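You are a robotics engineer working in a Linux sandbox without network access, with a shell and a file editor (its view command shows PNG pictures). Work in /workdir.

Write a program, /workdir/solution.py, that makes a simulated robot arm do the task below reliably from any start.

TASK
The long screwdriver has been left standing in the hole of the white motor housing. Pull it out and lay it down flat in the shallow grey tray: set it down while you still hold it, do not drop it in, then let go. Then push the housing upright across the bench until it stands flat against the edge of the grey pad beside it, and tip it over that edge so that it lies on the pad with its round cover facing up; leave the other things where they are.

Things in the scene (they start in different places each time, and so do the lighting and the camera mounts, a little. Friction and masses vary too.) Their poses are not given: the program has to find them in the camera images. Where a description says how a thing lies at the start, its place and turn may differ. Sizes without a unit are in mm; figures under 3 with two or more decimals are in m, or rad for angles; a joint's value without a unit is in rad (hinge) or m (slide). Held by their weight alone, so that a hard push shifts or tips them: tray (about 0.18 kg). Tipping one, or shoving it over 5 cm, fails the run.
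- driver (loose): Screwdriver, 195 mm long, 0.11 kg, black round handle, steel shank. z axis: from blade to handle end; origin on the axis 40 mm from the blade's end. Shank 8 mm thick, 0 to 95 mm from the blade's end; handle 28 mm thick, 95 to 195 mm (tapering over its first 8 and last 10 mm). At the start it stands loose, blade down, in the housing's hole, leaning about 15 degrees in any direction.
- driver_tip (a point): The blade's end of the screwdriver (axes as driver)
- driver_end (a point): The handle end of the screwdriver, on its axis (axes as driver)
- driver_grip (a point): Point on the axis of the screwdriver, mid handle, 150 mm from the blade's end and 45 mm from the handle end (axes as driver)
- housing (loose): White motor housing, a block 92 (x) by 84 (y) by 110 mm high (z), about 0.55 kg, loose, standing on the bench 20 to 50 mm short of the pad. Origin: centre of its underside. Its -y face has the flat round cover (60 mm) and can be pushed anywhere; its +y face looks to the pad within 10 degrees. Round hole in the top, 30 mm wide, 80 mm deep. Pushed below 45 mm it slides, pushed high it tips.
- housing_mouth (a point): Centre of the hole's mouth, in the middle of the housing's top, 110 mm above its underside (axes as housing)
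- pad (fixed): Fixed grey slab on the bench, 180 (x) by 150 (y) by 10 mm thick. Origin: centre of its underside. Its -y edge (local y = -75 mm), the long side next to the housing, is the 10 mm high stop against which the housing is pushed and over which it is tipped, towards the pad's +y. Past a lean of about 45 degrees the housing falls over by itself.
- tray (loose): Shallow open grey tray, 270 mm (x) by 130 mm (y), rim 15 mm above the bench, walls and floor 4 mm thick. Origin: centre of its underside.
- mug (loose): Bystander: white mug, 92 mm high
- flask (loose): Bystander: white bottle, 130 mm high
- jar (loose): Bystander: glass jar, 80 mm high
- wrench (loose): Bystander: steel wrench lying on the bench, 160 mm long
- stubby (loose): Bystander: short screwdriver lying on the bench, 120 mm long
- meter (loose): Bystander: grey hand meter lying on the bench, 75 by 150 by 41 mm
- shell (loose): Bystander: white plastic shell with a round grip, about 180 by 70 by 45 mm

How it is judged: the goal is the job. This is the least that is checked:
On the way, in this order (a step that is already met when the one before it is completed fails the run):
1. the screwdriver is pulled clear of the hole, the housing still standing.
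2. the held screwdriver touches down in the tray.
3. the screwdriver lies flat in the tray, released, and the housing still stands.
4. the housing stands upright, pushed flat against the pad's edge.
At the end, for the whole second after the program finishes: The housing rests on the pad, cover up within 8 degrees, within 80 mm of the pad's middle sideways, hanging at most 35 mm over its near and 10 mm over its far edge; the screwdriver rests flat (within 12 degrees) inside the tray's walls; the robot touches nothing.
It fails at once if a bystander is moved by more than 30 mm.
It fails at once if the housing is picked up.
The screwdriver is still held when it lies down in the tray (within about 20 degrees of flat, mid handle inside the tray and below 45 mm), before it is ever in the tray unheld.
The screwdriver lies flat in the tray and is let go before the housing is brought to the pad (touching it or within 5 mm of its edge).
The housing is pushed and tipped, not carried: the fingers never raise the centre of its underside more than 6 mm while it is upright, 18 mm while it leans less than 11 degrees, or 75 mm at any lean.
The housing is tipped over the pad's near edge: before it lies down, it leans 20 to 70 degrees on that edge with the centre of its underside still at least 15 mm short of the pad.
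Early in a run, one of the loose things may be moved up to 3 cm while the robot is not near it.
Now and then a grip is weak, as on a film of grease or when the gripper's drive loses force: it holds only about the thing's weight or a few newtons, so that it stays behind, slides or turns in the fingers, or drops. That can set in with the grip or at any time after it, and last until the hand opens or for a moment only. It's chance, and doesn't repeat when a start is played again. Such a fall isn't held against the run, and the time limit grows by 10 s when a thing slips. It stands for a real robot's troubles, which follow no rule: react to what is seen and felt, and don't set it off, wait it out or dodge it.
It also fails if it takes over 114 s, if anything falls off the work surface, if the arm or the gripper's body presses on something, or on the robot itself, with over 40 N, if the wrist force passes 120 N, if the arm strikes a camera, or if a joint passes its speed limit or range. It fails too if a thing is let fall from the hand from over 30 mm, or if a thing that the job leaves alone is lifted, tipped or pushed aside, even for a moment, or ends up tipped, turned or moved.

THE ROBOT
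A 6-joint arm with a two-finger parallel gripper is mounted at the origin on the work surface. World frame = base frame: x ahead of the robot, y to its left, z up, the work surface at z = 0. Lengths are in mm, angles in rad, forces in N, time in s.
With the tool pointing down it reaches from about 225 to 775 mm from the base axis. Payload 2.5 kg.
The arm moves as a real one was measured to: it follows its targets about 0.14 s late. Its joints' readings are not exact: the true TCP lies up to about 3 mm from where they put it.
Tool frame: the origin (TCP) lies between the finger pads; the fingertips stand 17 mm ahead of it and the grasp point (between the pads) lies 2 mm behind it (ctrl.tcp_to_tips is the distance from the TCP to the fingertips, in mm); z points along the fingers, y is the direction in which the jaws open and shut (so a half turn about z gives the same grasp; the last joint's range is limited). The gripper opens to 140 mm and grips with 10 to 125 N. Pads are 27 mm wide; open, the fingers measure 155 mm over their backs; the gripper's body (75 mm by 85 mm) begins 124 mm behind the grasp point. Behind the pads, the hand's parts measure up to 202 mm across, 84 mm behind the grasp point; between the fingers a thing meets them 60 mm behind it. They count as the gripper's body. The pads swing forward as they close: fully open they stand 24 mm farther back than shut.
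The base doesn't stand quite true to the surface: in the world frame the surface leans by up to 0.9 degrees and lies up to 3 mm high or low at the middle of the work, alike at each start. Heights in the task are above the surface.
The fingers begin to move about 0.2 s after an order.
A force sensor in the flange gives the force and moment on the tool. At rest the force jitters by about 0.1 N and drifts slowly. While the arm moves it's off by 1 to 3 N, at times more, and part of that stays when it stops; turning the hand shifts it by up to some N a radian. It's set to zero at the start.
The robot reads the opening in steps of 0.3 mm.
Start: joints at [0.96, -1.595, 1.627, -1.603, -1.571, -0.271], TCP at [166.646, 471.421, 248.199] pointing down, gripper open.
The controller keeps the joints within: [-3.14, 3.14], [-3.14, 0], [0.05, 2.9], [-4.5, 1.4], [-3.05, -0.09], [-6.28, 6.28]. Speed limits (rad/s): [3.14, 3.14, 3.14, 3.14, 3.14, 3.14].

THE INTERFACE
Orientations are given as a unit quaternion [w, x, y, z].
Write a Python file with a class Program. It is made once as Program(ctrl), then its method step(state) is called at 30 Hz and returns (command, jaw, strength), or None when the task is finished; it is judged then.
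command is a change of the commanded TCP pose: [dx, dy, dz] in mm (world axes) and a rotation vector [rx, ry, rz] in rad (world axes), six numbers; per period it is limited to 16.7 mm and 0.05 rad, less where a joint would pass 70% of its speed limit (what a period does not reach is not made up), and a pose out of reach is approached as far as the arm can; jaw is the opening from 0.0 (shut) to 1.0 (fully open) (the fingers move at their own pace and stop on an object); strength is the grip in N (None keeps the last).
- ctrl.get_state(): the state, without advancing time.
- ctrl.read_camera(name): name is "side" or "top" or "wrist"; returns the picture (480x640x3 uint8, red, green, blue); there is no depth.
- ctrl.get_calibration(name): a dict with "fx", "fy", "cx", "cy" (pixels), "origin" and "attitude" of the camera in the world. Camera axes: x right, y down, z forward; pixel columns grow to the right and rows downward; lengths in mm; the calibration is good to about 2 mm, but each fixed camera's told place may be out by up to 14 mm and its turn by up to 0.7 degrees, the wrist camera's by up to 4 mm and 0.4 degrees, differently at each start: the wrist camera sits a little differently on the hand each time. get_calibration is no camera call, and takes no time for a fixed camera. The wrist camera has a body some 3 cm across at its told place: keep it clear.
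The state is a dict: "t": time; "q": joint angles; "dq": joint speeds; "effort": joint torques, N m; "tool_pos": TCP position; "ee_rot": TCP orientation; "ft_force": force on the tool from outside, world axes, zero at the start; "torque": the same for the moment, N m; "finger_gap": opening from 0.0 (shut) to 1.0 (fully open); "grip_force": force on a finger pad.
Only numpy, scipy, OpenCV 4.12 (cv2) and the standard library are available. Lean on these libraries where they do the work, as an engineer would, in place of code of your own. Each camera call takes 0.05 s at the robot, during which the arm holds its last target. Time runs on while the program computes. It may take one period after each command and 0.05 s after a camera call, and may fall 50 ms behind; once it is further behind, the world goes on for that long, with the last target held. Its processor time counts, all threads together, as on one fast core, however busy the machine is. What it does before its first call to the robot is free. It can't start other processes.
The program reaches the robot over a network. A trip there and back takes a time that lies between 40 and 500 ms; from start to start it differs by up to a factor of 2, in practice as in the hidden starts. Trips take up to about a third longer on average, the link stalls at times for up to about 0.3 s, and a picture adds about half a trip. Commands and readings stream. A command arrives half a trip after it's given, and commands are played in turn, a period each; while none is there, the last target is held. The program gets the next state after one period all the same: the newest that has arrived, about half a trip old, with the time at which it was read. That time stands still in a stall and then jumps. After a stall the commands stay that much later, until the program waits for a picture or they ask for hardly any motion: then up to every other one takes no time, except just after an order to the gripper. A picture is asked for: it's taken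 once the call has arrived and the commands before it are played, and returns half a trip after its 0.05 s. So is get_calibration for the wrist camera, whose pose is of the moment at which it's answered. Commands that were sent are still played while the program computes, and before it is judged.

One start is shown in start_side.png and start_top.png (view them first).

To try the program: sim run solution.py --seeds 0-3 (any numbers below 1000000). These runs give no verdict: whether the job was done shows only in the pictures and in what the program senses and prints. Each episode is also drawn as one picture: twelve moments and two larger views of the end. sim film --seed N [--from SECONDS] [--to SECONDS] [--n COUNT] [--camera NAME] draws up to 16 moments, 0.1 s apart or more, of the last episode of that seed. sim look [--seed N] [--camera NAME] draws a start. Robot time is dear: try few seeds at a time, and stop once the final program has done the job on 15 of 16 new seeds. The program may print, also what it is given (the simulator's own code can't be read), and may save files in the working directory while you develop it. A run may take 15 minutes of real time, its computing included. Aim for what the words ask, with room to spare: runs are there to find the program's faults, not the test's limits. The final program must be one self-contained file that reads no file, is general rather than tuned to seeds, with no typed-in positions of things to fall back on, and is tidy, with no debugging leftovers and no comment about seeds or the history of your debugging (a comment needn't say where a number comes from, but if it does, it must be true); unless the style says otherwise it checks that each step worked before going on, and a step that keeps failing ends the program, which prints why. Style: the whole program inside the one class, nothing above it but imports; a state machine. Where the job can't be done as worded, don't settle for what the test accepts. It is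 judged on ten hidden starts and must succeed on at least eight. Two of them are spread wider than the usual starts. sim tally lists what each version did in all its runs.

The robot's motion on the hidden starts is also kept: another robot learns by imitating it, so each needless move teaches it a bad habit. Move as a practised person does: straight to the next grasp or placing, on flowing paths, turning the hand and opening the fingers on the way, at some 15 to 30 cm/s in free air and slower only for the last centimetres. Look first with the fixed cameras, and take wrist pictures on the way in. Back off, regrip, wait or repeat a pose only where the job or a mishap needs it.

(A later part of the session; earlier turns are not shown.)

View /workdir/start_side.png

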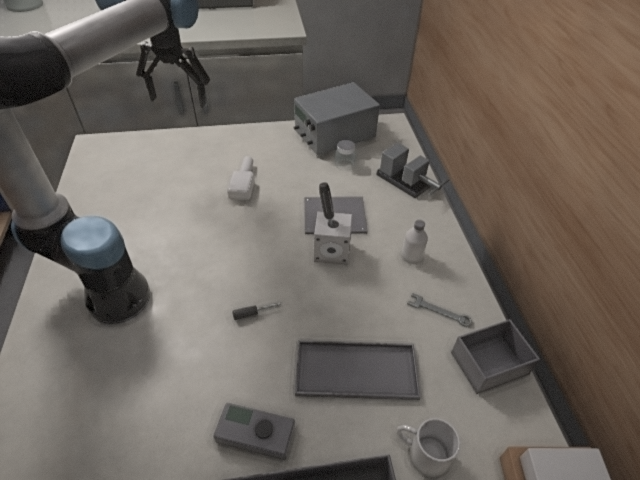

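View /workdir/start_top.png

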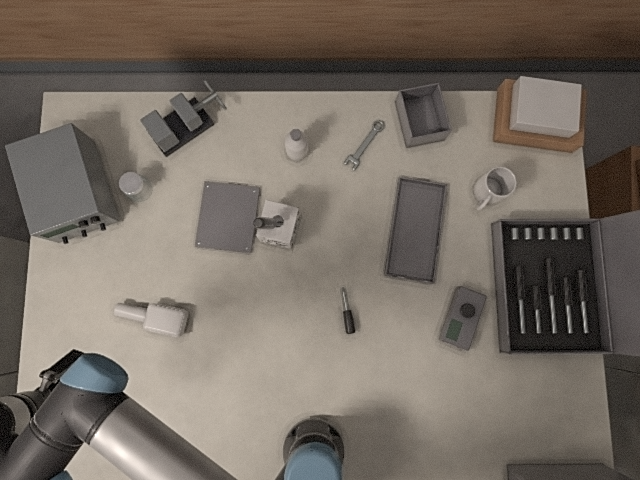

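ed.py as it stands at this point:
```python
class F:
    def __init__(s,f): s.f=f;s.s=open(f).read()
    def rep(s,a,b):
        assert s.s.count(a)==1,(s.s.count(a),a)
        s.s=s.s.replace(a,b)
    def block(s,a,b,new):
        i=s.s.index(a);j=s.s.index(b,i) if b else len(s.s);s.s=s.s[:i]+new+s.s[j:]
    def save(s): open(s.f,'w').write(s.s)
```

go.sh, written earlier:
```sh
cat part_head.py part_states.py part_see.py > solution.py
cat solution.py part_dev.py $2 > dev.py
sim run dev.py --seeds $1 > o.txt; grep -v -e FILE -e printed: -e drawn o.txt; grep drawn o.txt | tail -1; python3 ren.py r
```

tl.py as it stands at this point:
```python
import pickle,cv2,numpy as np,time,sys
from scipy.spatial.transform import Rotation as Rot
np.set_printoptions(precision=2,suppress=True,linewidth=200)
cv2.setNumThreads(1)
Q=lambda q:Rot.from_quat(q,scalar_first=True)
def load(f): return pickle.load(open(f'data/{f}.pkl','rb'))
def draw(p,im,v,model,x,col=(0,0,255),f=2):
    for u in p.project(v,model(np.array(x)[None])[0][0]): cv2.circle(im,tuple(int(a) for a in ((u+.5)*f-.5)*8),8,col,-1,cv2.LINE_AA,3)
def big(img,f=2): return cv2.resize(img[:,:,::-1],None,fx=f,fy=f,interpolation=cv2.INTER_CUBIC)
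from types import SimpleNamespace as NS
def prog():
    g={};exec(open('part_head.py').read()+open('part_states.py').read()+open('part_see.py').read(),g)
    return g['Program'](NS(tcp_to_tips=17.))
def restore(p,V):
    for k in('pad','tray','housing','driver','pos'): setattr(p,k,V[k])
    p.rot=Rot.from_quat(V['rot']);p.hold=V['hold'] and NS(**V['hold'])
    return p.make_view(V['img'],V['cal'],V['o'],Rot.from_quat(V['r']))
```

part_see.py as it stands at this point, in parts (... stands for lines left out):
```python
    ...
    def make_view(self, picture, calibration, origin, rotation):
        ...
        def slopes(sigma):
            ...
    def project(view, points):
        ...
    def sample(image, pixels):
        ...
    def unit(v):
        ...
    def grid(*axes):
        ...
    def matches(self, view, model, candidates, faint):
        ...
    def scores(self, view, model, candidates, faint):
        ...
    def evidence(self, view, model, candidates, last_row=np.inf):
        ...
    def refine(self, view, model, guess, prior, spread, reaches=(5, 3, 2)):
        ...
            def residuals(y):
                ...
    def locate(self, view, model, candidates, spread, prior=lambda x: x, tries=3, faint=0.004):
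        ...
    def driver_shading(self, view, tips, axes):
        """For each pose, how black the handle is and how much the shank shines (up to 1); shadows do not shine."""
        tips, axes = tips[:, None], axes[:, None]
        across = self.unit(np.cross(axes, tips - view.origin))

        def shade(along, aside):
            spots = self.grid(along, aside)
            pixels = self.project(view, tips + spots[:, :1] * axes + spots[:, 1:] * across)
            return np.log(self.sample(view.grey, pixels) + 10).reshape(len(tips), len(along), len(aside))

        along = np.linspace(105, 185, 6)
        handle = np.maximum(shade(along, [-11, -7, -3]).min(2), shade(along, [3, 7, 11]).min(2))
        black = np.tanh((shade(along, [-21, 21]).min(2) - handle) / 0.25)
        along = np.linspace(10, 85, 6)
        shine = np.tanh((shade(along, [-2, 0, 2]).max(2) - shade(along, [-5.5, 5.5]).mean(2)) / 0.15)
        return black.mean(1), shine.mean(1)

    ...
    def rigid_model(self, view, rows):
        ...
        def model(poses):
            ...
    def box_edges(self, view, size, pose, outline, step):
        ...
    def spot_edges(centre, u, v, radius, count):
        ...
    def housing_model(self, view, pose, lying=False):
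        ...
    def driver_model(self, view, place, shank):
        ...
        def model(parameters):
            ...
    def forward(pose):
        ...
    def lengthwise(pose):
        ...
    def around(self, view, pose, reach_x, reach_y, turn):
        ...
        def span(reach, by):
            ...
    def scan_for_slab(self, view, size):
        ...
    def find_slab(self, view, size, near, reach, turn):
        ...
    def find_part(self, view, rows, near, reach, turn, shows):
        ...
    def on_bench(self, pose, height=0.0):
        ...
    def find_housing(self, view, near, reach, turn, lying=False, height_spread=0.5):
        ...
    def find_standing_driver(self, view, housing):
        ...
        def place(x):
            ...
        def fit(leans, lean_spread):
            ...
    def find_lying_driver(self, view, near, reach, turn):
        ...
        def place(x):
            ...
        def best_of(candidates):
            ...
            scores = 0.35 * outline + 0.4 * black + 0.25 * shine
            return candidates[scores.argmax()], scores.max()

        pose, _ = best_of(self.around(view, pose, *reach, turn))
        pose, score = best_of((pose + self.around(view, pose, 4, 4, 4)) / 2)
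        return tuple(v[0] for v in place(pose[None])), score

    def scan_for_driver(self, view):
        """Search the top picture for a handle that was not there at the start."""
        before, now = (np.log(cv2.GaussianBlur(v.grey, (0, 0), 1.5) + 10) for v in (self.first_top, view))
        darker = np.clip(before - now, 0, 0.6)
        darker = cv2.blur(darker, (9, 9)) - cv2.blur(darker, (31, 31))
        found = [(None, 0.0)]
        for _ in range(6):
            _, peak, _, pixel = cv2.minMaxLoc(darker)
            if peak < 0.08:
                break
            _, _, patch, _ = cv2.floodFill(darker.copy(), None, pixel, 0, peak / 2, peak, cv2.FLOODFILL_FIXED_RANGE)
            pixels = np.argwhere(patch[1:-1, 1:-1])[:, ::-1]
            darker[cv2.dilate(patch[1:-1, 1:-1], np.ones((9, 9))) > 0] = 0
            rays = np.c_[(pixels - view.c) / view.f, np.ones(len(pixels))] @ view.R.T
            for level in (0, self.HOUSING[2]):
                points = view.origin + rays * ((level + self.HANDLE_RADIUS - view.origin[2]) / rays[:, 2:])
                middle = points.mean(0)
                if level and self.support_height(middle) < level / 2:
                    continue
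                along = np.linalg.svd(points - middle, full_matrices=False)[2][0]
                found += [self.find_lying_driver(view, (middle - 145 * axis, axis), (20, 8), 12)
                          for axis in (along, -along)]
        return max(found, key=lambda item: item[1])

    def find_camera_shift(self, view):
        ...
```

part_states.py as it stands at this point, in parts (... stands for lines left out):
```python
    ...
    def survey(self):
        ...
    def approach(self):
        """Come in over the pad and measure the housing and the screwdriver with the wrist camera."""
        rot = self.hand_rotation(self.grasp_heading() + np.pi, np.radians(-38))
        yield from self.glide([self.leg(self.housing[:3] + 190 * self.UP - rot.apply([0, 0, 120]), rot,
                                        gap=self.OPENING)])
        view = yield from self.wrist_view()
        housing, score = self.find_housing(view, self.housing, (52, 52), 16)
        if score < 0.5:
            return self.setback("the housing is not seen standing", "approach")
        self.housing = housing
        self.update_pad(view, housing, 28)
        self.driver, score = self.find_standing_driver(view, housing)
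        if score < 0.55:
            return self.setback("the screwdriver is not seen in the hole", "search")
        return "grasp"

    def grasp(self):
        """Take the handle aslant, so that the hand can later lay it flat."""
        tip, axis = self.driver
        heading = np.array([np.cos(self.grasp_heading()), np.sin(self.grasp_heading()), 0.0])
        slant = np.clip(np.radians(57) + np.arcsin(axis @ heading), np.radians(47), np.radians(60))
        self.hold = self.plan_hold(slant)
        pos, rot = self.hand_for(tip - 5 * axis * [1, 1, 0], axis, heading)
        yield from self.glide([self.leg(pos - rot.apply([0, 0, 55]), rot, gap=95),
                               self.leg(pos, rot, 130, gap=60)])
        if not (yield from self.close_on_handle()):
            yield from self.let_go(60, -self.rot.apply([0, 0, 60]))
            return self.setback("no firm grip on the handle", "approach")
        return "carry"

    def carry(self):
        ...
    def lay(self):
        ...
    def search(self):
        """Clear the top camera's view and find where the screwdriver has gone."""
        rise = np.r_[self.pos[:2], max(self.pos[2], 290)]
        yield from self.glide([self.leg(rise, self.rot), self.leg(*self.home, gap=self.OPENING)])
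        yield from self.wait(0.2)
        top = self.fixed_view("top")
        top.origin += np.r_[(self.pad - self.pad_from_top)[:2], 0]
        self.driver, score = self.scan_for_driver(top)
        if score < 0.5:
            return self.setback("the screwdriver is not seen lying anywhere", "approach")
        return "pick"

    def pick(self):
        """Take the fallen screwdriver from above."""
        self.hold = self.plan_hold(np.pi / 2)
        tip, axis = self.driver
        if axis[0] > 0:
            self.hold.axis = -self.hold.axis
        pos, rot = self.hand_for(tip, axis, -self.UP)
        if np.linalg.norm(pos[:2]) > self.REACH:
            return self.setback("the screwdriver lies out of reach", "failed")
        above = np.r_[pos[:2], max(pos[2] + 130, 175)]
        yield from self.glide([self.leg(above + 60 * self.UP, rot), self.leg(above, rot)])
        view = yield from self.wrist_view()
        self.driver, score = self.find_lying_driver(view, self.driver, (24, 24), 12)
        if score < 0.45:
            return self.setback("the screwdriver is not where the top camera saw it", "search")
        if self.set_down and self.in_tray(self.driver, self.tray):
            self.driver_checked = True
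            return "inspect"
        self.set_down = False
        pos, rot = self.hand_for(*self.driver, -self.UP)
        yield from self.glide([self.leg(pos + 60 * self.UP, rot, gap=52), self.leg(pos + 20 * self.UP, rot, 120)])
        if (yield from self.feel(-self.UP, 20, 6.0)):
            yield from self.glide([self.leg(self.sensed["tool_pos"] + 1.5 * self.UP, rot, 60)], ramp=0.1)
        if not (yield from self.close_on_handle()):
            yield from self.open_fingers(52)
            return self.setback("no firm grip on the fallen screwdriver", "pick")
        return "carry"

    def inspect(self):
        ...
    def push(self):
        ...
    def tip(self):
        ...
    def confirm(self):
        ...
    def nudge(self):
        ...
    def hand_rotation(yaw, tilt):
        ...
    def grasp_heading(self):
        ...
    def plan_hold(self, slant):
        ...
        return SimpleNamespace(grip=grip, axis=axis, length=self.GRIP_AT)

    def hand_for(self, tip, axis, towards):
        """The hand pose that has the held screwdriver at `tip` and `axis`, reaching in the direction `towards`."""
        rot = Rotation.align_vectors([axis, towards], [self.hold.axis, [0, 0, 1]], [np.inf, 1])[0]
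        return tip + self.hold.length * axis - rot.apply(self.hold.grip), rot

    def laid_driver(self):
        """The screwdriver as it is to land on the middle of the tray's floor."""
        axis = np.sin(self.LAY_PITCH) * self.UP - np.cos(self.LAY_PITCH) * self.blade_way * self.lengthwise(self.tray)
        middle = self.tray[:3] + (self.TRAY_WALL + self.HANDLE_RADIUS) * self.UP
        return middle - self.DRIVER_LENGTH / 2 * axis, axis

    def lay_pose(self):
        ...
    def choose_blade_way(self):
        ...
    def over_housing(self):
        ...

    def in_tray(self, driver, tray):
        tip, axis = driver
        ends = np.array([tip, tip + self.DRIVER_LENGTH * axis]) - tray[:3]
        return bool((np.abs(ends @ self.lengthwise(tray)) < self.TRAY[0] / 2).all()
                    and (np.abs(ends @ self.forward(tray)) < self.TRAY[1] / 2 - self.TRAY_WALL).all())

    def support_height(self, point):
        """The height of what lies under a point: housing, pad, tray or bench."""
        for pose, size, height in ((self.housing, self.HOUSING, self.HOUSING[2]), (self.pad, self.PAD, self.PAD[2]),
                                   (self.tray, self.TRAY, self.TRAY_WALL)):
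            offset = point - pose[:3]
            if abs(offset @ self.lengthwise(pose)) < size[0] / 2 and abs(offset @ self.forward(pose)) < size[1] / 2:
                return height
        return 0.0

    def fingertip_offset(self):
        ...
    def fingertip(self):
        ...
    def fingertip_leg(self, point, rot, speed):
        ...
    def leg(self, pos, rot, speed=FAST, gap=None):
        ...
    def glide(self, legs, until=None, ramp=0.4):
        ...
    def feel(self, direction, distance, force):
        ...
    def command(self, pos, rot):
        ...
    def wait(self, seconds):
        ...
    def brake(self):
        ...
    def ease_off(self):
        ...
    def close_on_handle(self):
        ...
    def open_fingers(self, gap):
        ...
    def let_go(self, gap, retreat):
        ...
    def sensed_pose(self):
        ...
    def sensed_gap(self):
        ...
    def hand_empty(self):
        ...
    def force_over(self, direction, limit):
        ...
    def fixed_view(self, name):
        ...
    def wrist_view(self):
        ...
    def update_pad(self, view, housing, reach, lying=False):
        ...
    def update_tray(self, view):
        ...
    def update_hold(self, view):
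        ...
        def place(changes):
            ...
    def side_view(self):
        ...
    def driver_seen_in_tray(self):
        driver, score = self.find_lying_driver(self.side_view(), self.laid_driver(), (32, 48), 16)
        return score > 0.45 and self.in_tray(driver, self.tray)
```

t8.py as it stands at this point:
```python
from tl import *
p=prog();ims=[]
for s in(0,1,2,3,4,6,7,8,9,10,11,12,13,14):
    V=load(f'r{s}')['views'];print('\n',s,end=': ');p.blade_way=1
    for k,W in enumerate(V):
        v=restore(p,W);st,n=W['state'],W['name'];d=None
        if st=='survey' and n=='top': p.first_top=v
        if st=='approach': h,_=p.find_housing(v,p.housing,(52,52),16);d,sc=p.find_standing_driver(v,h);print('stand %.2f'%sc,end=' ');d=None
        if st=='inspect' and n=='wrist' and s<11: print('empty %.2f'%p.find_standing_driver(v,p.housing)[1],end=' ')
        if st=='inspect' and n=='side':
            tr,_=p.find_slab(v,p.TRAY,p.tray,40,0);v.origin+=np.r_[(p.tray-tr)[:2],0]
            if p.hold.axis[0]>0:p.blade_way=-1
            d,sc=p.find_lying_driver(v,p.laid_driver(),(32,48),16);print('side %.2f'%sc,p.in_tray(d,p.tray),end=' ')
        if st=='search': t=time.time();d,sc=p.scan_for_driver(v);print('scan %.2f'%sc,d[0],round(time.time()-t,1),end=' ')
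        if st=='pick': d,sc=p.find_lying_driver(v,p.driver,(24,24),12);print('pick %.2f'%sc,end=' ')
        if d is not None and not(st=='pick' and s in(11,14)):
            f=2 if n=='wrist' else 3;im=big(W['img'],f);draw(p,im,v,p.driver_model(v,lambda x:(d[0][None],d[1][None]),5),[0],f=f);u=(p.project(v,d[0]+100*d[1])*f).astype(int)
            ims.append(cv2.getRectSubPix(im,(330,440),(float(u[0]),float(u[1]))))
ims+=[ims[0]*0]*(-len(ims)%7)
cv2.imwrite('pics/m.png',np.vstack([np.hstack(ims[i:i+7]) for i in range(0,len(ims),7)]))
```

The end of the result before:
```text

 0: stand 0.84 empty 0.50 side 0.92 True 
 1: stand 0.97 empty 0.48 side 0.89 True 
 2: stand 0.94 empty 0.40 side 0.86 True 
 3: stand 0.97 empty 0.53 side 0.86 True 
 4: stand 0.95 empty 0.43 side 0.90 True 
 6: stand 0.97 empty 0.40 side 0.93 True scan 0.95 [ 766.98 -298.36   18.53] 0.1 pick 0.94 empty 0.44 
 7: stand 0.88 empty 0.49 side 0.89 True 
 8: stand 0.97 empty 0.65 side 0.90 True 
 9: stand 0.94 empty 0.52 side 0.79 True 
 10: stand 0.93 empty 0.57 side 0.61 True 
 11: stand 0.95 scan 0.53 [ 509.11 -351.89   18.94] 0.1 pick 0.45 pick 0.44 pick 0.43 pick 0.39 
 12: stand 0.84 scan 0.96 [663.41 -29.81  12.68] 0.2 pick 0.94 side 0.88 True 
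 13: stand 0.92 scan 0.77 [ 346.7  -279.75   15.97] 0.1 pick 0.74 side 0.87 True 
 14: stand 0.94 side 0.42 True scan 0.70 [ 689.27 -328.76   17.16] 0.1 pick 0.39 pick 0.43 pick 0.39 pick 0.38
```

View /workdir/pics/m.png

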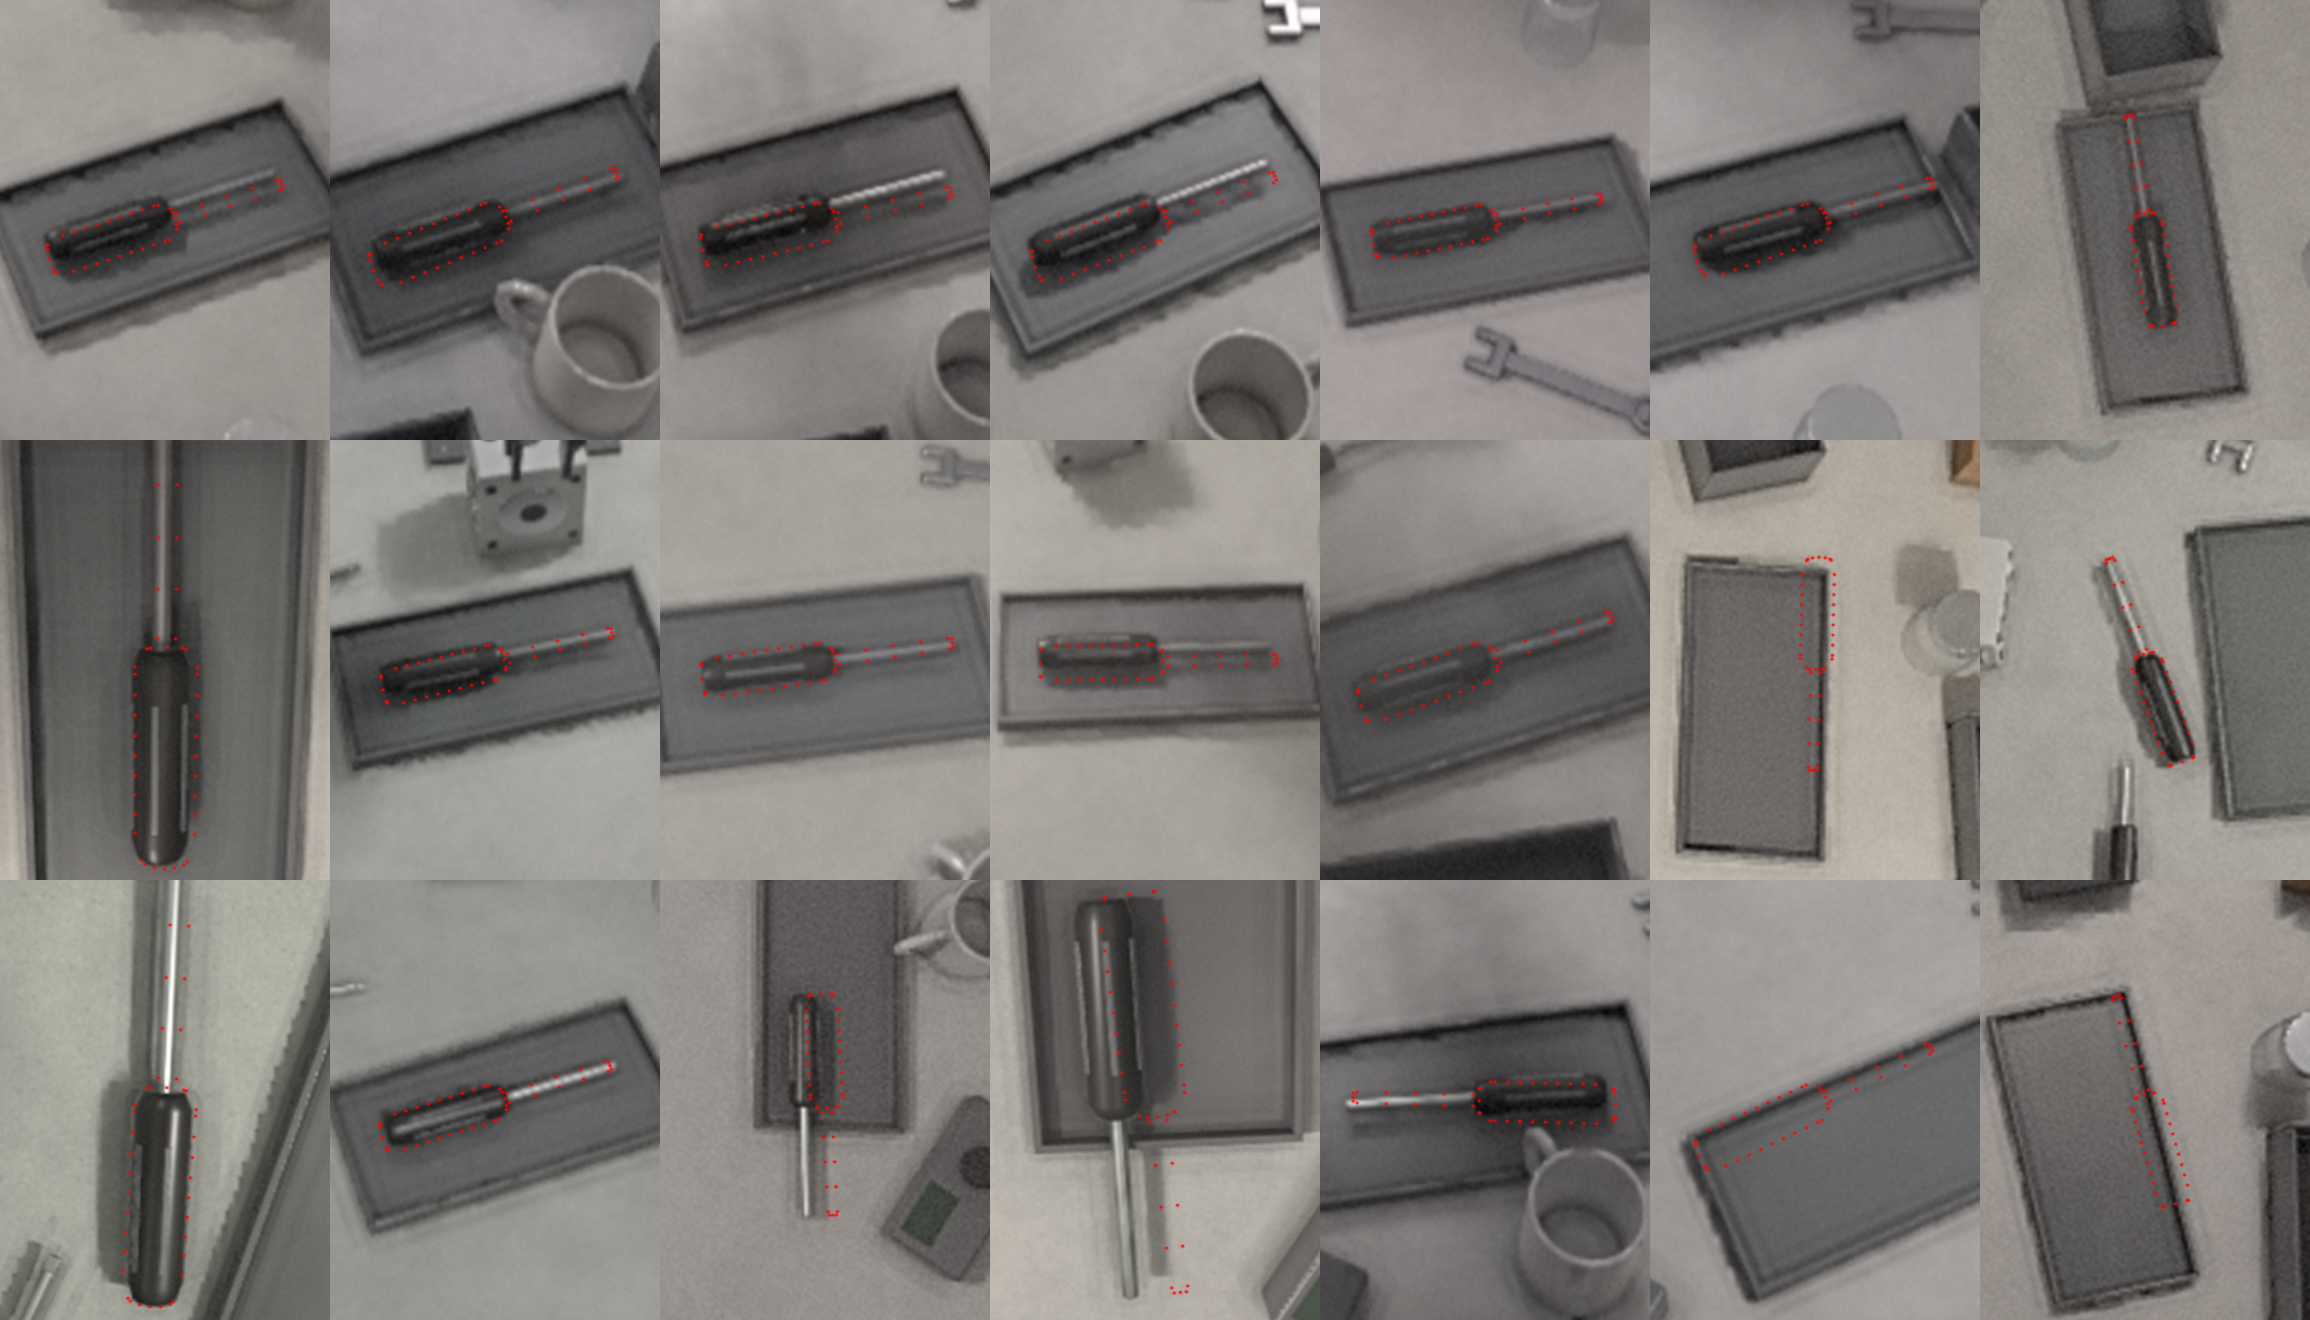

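```bash
cd /workdir; python3 - <<'E'
from ed import F
f=F('part_see.py')
f.rep("        shine = np.tanh((shade(along, [-2, 0, 2]).max(2) - shade(along, [-5.5, 5.5]).mean(2)) / 0.15)","""        beside = np.maximum(shade(along, [-6, -4]).min(2), shade(along, [4, 6]).min(2))
        shine = np.tanh((shade(along, [-2, 0, 2]).max(2) - beside) / 0.15)""")
f.save()
f=F('part_states.py')
f.rep('''        if score < 0.55:
            return self.setback("the screwdriver is not seen in the hole"''','''        if score < 0.65:
            return self.setback("the screwdriver is not seen in the hole"''')
f.rep('''        above = np.r_[pos[:2], max(pos[2] + 130, 175)]
        yield from self.glide([self.leg(above + 60 * self.UP, rot), self.leg(above, rot)])''','''        yield from self.glide([self.leg(np.r_[pos[:2], 245], rot, gap=self.OPENING)])''')
f.rep('''        if score < 0.45:
            return self.setback("the screwdriver is not where the top camera saw it", "search")''','''        if score < 0.55:
            return self.setback("the screwdriver is not where the top camera saw it", "approach")''')
f.rep('''        if score < 0.5:
            return self.setback("the screwdriver is not seen lying any''','''        if score < 0.55:
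            return self.setback("the screwdriver is not seen lying any''')
f.rep("return score > 0.45 and self.in_tray","return score > 0.47 and self.in_tray")
f.block("        return bool((np.abs(ends","    def support_height",'''        ends = np.abs(ends @ np.c_[self.lengthwise(tray), self.forward(tray)])
        return bool((ends < np.array(self.TRAY[:2]) / 2 - self.TRAY_WALL - 1).all())

''')
f.rep('''            yield from self.open_fingers(52)
''','''            yield from self.let_go(52, 100 * self.UP)
''')
f.save()
E
python3 t8.py
cat > fD.py <<'E'

Dev=Program
class Program(Dev):
    n=0
    def plan_hold(s,a):
        h=Dev.plan_hold(s,a)
        if s.visits['grasp']==1 and s.visits['carry']==0: h.length=174.
        return h
    def step(s,st):
        if s.cur=='grasp' and s.visits['carry']==0 and s.gap==0: s.hold.length=132.
        r=Dev.step(s,st)
        if r is None: return r
        c,j,g=r
        if s.cur in('carry','lay') and s.visits['carry']==1:
            s.n+=1
            if s.n>35 and j==0: j=JAW/140
        return c,j,g
JAW=26.6
E
sed 's/^JAW=.*/JAW=0/' fD.py > fE.py
bash go.sh 11 fA.py; bash go.sh 14 fD.py; bash go.sh 15 fE.py
```

View /workdir/pics/m.png

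```text

 0: stand 0.84 empty 0.50 side 0.90 True 
 1: stand 0.97 empty 0.48 side 0.88 True 
 2: stand 0.94 empty 0.40 side 0.87 True 
 3: stand 0.97 empty 0.53 side 0.86 True 
 4: stand 0.95 empty 0.43 side 0.86 True 
 6: stand 0.97 empty 0.40 side 0.90 False scan 0.95 [ 766.98 -298.36   18.53] 0.1 pick 0.94 empty 0.44 
 7: stand 0.88 empty 0.49 side 0.87 True 
 8: stand 0.97 empty 0.65 side 0.90 True 
 9: stand 0.94 empty 0.52 side 0.74 True 
 10: stand 0.93 empty 0.57 side 0.60 True 
 11: stand 0.95 scan 0.47 [ 511.63 -161.21   12.12] 0.1 pick 0.27 pick 0.32 pick 0.34 pick 0.30 
 12: stand 0.84 scan 0.95 [661.52 -30.46  12.68] 0.1 pick 0.94 side 0.88 True 
 13: stand 0.92 scan 0.65 [ 638.44 -287.     16.38] 0.1 pick 0.71 side 0.86 True 
 14: stand 0.94 side 0.33 True scan 0.52 [ 411.58 -387.41   16.76] 0.1 pick 0.23 pick 0.33 pick 0.31 pick 0.32 seed 11: ran (26.67 s, 0.57 s of it while the program computed)
  peaks (forces smoothed over 0.04 s; joint_speed as a share of its limit): {'wrist_N': 20.36, 'joint_speed': 0.54}
    0.0 survey>approach  camera_s[-2.67  1.95  1.61  0.  ]=0.99 part[502.55 166.07   0.03   0.06]=0.96 part[ 579.17 -328.19   -0.     -0.07]=0.97 housing[496.43  12.36  -2.09   0.19]=0.65
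    3.7 approach>grasp  housing[511.76  12.88  -2.16   0.17]=0.75 part[517.65 167.19  -2.     0.06]=0.91 fit[ 0.27  4.25  0.36 -1.03 -0.24]=0.92
    5.7 grasp>carry 
    7.2 s: the screwdriver slipped out
    7.2 carry>approach 
    8.9 approach>grasp  housing[510.89  14.4   -1.93   0.17]=0.78 part[516.5  168.05  -1.85   0.06]=0.91 fit[ 0.27  4.45  0.18 -0.57  2.95]=0.81
    10.8 grasp>carry 
    14.1 carry>lay  part[ 576.42 -303.27   -0.48   -0.08]=0.91 ev [224.97 185.19] [0. 1.]
    16.6 lay>inspect  dz 1.4
    19.4 inspect>push  part[ 587.76 -301.59   -0.51   -0.07]=0.96 housing[509.68  14.65  -1.8    0.19]=0.88 part[515.65 169.51  -1.83   0.07]=0.85
    22.5 push>tip  short 0.3
    23.8 tip>confirm 
    25.2 confirm>done  housing[505.24 115.77   7.63   0.06]=0.89 part[517.01 167.84  -2.2    0.06]=0.94 res [-15.26  31.15   0.89]
    Done: the screwdriver lies in the tray and the housing on the pad.
1 run
seed 11 drawn, picture: /workdir/pics/film_62_11.png
seed 14: ran (24.02 s, 0.48 s of it while the program computed)
  peaks (forces smoothed over 0.04 s; joint_speed as a share of its limit): {'wrist_N': 30.11, 'joint_speed': 0.53}
    0.0 survey>approach  camera_s[-1.13  0.86  0.09 -0.  ]=0.98 part[521.03 301.     0.05  -0.15]=0.93 part[ 527.25 -299.43    0.06    0.23]=0.95 housing[488.01 139.47  -2.31  -0.13]=0.72
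    3.6 approach>grasp  housing[490.42 126.19  -2.73  -0.13]=0.68 part[529.62 284.89  -2.65  -0.16]=0.83 fit[ 0.27  4.15  0.17 -1.74  0.21]=0.90
    5.6 grasp>carry 
    The screwdriver has turned 4 degrees and slid 40 mm in the fingers.
    9.1 carry>lay  part[ 546.7  -313.5    -1.3     0.22]=0.95 part[ 546.56 -327.08   -1.3     0.23]=0.97 ev [208.08 281.57] [ 0.07 40.  ]
    13.5 lay>inspect  dz -8.2
    16.4 inspect>push  part[ 547.29 -327.67   -1.29    0.23]=0.97 housing[489.79 129.32  -1.81  -0.13]=0.84 part[528.   290.85  -2.06  -0.17]=0.85
    19.7 push>tip  short 1.3
    21.0 tip>confirm 
    22.5 confirm>done  housing[509.48 239.86   8.67  -0.17]=0.91 part[528.04 288.05  -1.08  -0.17]=0.85 res [-10.37  30.59   0.91]
    Done: the screwdriver lies in the tray and the housing on the pad.
1 run
seed 14 drawn, picture: /workdir/pics/film_63_14.png
seed 15: ran (26.11 s, 0.47 s of it while the program computed)
  peaks (forces smoothed over 0.04 s; joint_speed as a share of its limit): {'wrist_N': 35.97, 'joint_speed': 0.38}
    0.0 survey>approach  camera_s[ 0.69 -3.62 -2.16 -0.  ]=0.97 part[468.44 307.45   0.06  -0.13]=0.91 part[ 603.71 -259.32    0.08    0.09]=0.97 housing[454.96 161.06  -2.91  -0.26]=0.82
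    4.0 approach>grasp  housing[453.91 152.74  -3.32  -0.25]=0.69 part[469.45 296.76  -3.37  -0.14]=0.95 fit[ 0.27  1.33  1.24  0.27 -0.87]=0.87
    6.0 grasp>carry 
    The screwdriver has turned 8 degrees and slid 55 mm in the fingers.
    10.1 carry>lay  part[ 619.81 -246.97   -0.12    0.07]=0.86 part[ 616.85 -252.22   -0.17    0.08]=0.97 ev [123.97 160.41] [ 0.14 55.  ]
    15.2 lay>inspect  dz -9.5
    18.0 inspect>push  part[ 616.85 -252.2    -0.18    0.08]=0.97 housing[451.06 156.98  -3.81  -0.25]=0.88 part[465.16 300.96  -3.8   -0.14]=0.90
    21.7 push>tip  short -0.9
    22.9 tip>confirm 
    24.5 confirm>done  housing[464.73 248.79   7.65  -0.14]=0.96 part[466.36 299.07  -2.76  -0.14]=0.95 res [ 5.4  30.02  0.96]
    Done: the screwdriver lies in the tray and the housing on the pad.
1 run
seed 15 drawn, picture: /workdir/pics/film_64_15.png
```

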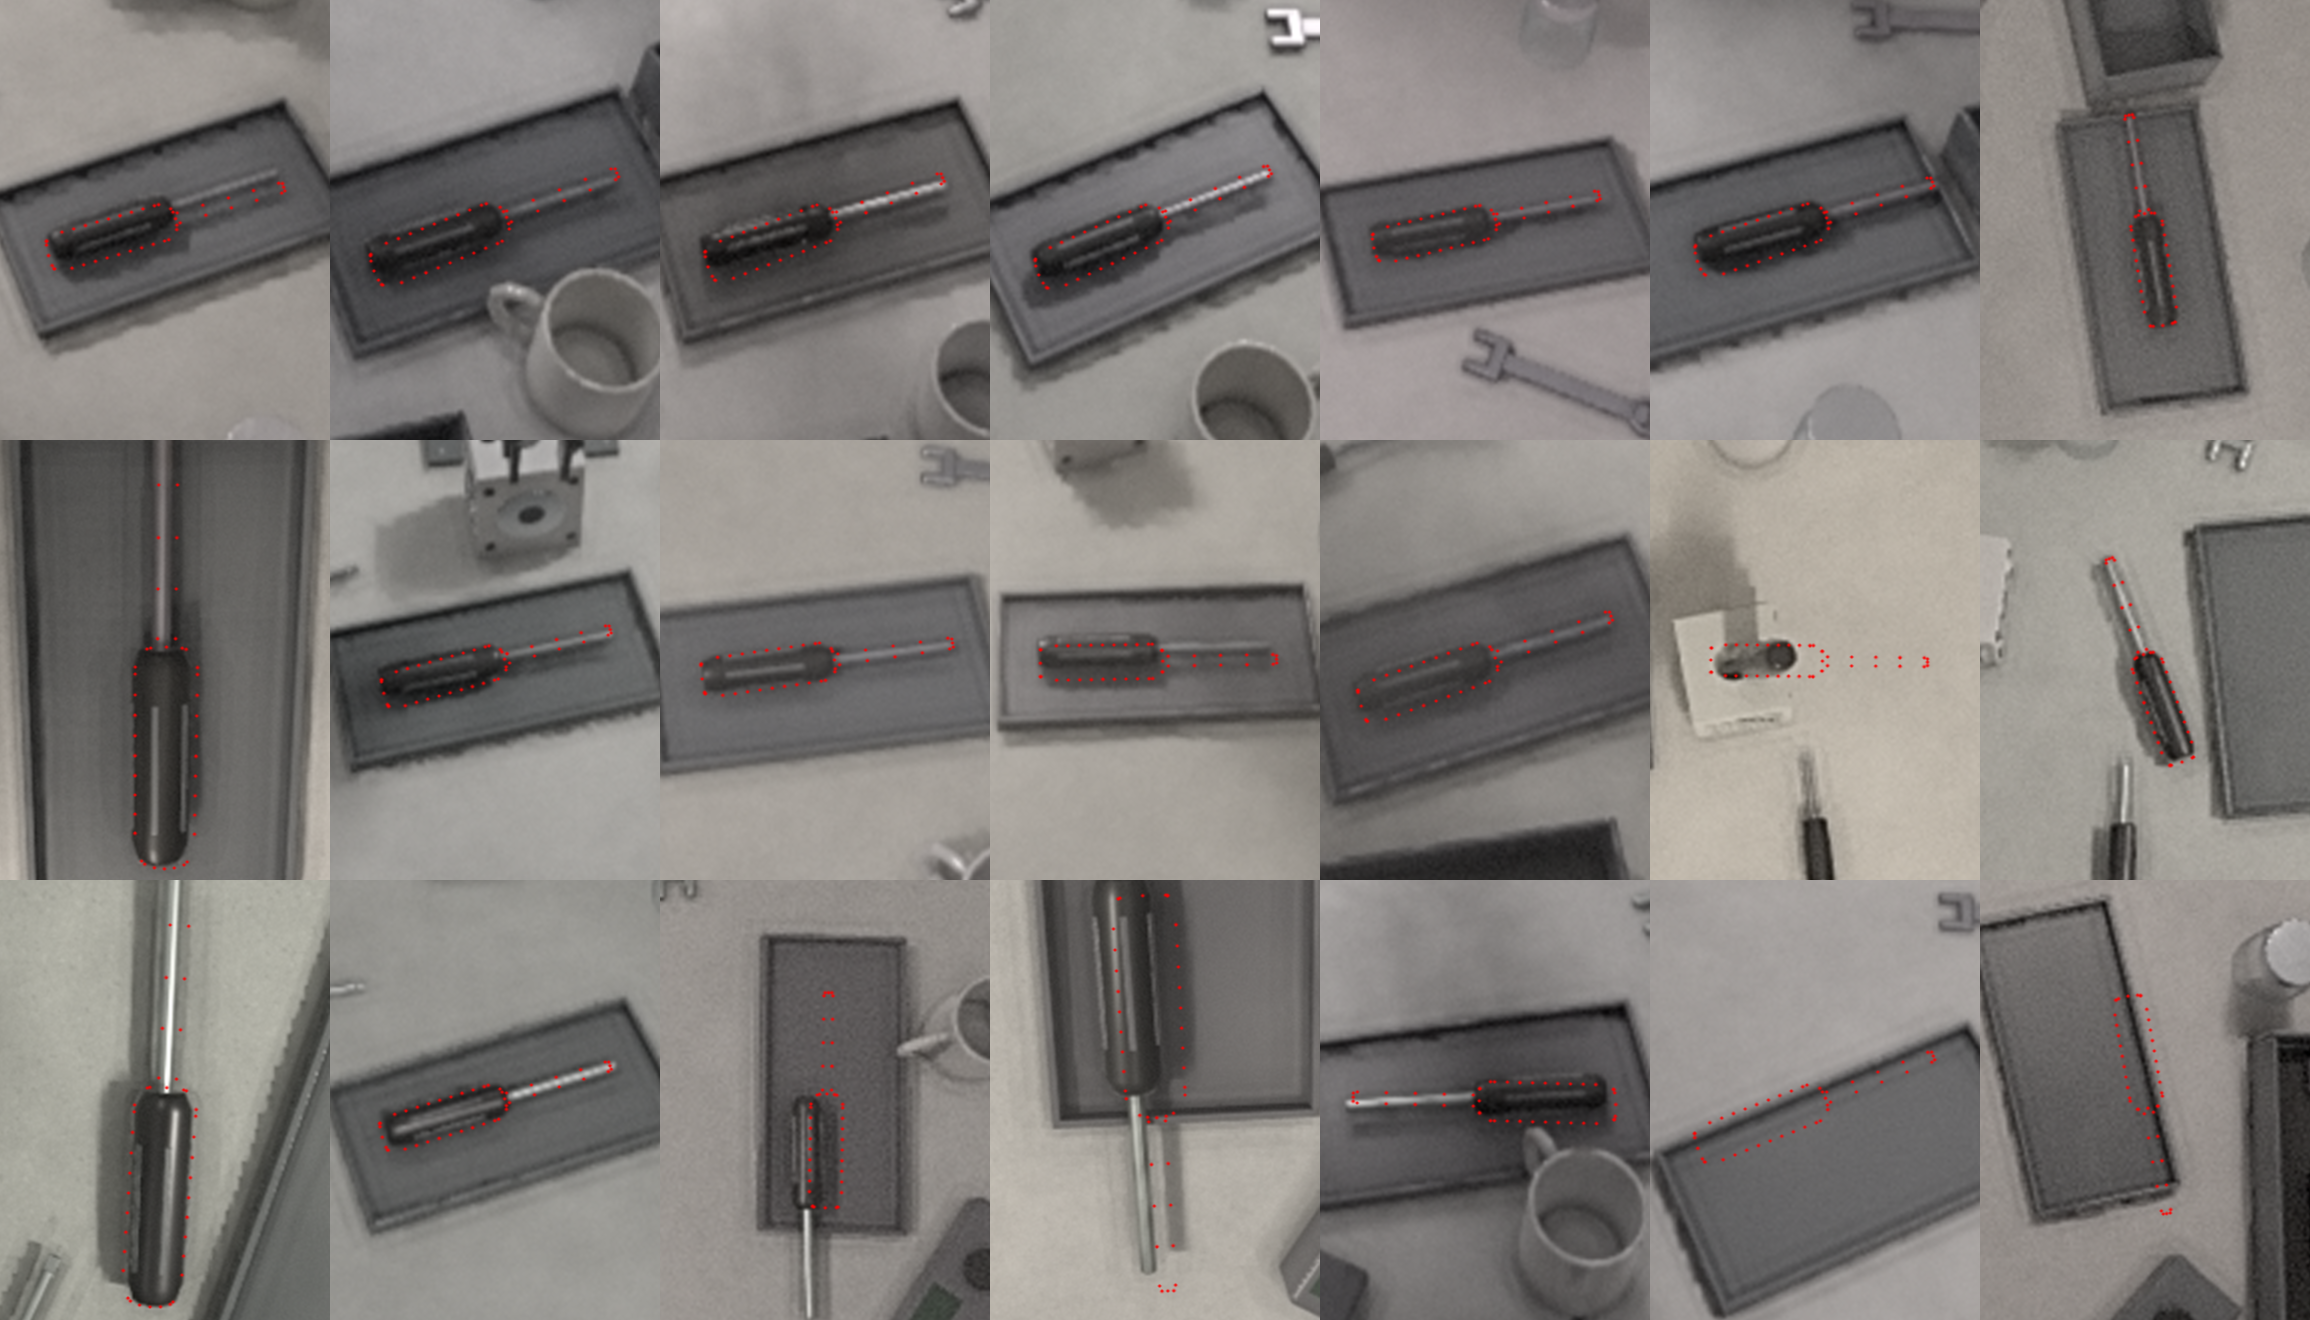

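```bash
cd /workdir; python3 - <<'E'
from ed import F
f=F('part_see.py')
f.rep("        black = np.tanh((shade(along, [-21, 21]).min(2) - handle) / 0.25)","""        around = np.minimum(shade(along, [-30, -19]).max(2), shade(along, [19, 30]).max(2))
        black = np.tanh((around - handle) / 0.25)""")
f.block("                found += [self.find_lying_driver","        return max(found","""                found.append(self.find_either_way(view, middle, along))
""")
f.rep("    def scan_for_driver(",'''    def find_either_way(self, view, handle, along):
        """The lying screwdriver with its handle's middle near a point, whichever way it points."""
        return max((self.find_lying_driver(view, (handle - 145 * axis, axis), (24, 24), 12) for axis in (along, -along)),
                   key=lambda found: found[1])

    def scan_for_driver(''')
f.save()
f=F('part_states.py')
f.block("        self.hold = self.plan_hold(np.pi / 2)","        if score < 0.55:\n            return self.setback(\"the screwdriver is not where",'''        tip, axis = self.driver
        pos, rot = self.pick_pose()
        if np.linalg.norm(pos[:2]) > self.REACH:
            return self.setback("the screwdriver lies out of reach", "failed")
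        yield from self.glide([self.leg(np.r_[pos[:2], 245], rot, gap=self.OPENING)])
        view = yield from self.wrist_view()
        self.driver, score = self.find_either_way(view, tip + 145 * axis, axis)
''')
f.rep("        pos, rot = self.hand_for(*self.driver, -self.UP)\n","        pos, rot = self.pick_pose()\n")
f.rep("    def laid_driver(self):",'''    def pick_pose(self):
        """Plan an upright hold on the lying screwdriver, the camera on the side away from the robot."""
        self.hold = self.plan_hold(np.pi / 2)
        if self.driver[1][0] > 0:
            self.hold.axis = -self.hold.axis
        return self.hand_for(*self.driver, -self.UP)

    def laid_driver(self):''')
f.save()
E
sed -i 's/d,sc=p.find_lying_driver(v,p.driver,(24,24),12)/d,sc=p.find_either_way(v,p.driver[0]+145*p.driver[1],p.driver[1])/; s/ and s in(11,14)/ and 0/' t8.py; python3 t8.py
sed -i 's/^JAW=.*/JAW=27.4/' fD.py
cat > fF.py <<'E'

Dev=Program
class Program(Dev):
    MAX_OVERHANG=26
    WRIST_TO_TCP=600
E
bash go.sh 14 fD.py; bash go.sh 5 fF.py
```

View /workdir/pics/m.png

```text

 0: stand 0.85 empty 0.50 side 0.92 True 
 1: stand 0.97 empty 0.49 side 0.93 True 
 2: stand 0.94 empty 0.39 side 0.92 True 
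 3: stand 0.97 empty 0.53 side 0.94 True 
 4: stand 0.95 empty 0.44 side 0.88 True 
 6: stand 0.98 empty 0.43 side 0.92 False scan 0.96 [ 766.98 -298.36   18.53] 0.3 pick 0.94 empty 0.45 
 7: stand 0.91 empty 0.50 side 0.92 True 
 8: stand 0.97 empty 0.65 side 0.93 True 
 9: stand 0.94 empty 0.51 side 0.85 True 
 10: stand 0.93 empty 0.57 side 0.78 True 
 11: stand 0.95 stand 0.90 side 0.85 True 
 12: stand 0.84 scan 0.96 [661.52 -30.46  12.68] 0.3 pick 0.96 side 0.90 True 
 13: stand 0.92 scan 0.72 [ 346.92 -266.91   15.97] 0.3 pick 0.78 side 0.93 True 
 14: stand 0.95 side 0.95 True seed 14: ran (27.43 s, 0.53 s of it while the program computed)
  peaks (forces smoothed over 0.04 s; joint_speed as a share of its limit): {'wrist_N': 34.01, 'joint_speed': 0.53}
    0.0 survey>approach  camera_s[-1.13  0.86  0.09 -0.  ]=0.98 part[521.03 301.     0.05  -0.15]=0.93 part[ 527.25 -299.43    0.06    0.23]=0.95 housing[488.01 139.47  -2.31  -0.13]=0.72
    3.6 approach>grasp  housing[490.42 126.19  -2.73  -0.13]=0.68 part[529.62 284.89  -2.65  -0.16]=0.83 fit[ 0.27  4.15  0.17 -1.74  0.21]=0.90
    5.6 grasp>carry 
    The screwdriver has turned -78 degrees and slid 34 mm in the fingers.
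    9.1 carry>lay  part[ 546.65 -313.52   -1.31    0.22]=0.97 part[ 546.74 -327.27   -1.3     0.23]=0.95 ev [-69.66   4.76] [-1.36 34.  ]
    17.0 lay>inspect  dz -9.7
    19.8 inspect>push  part[ 546.32 -327.27   -1.3     0.23]=0.97 housing[489.36 130.51  -1.76  -0.12]=0.85 part[526.93 292.16  -1.97  -0.16]=0.79
    23.1 push>tip  short 2.4
    24.4 tip>confirm 
    25.9 confirm>done  housing[508.62 239.14   8.73  -0.18]=0.92 part[528.22 288.75  -1.34  -0.17]=0.86 res [-11.36  32.11   0.92]
    Done: the screwdriver lies in the tray and the housing on the pad.
1 run
seed 14 drawn, picture: /workdir/pics/film_65_14.png
seed 5: ran (25.57 s, 0.42 s of it while the program computed)
  peaks (forces smoothed over 0.04 s; joint_speed as a share of its limit): {'wrist_N': 24.28, 'joint_speed': 0.51}
    0.0 survey>approach  camera_s[3.11 1.21 1.98 0.  ]=0.98 part[555.11 133.61   0.05  -0.21]=0.97 part[ 466.56 -251.2     0.02   -0.24]=0.97 housing[521.2   -2.26  -1.7   -0.35]=0.77
    4.2 approach>grasp  housing[522.34  -1.76  -1.4   -0.35]=0.79 part[555.73 136.43  -1.38  -0.21]=0.72 fit[ 0.27  5.81  0.46 -1.07 -0.18]=0.94
    6.2 grasp>carry 
    9.1 carry>lay  part[ 445.11 -241.5    -2.06   -0.22]=0.92 ev [232.77 184.26] [ 0.1 -2. ]
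    12.0 lay>inspect  dz -1.2
    14.7 inspect>push  part[ 442.27 -235.43   -2.09   -0.21]=0.98 housing[523.02  -1.06  -1.05  -0.33]=0.85 part[556.39 138.81  -1.02  -0.2 ]=0.87
    17.8 push>tip  short 0.1
    19.0 tip>confirm 
    20.6 s: the housing hangs 32 mm over the pad's edge
    20.6 confirm>nudge  housing[540.15  88.09   8.04  -0.2 ]=0.97 part[554.38 138.39  -1.87  -0.2 ]=0.87 res [-3.87 32.13  0.97]
    22.4 nudge>confirm 
    24.1 confirm>done  housing[542.56  97.55   8.57  -0.2 ]=0.98 part[554.62 138.79  -1.26  -0.2 ]=0.88 res [-3.73 22.81  0.98]
    Done: the screwdriver lies in the tray and the housing on the pad.
1 run
seed 5 drawn, picture: /workdir/pics/film_66_5.png
```

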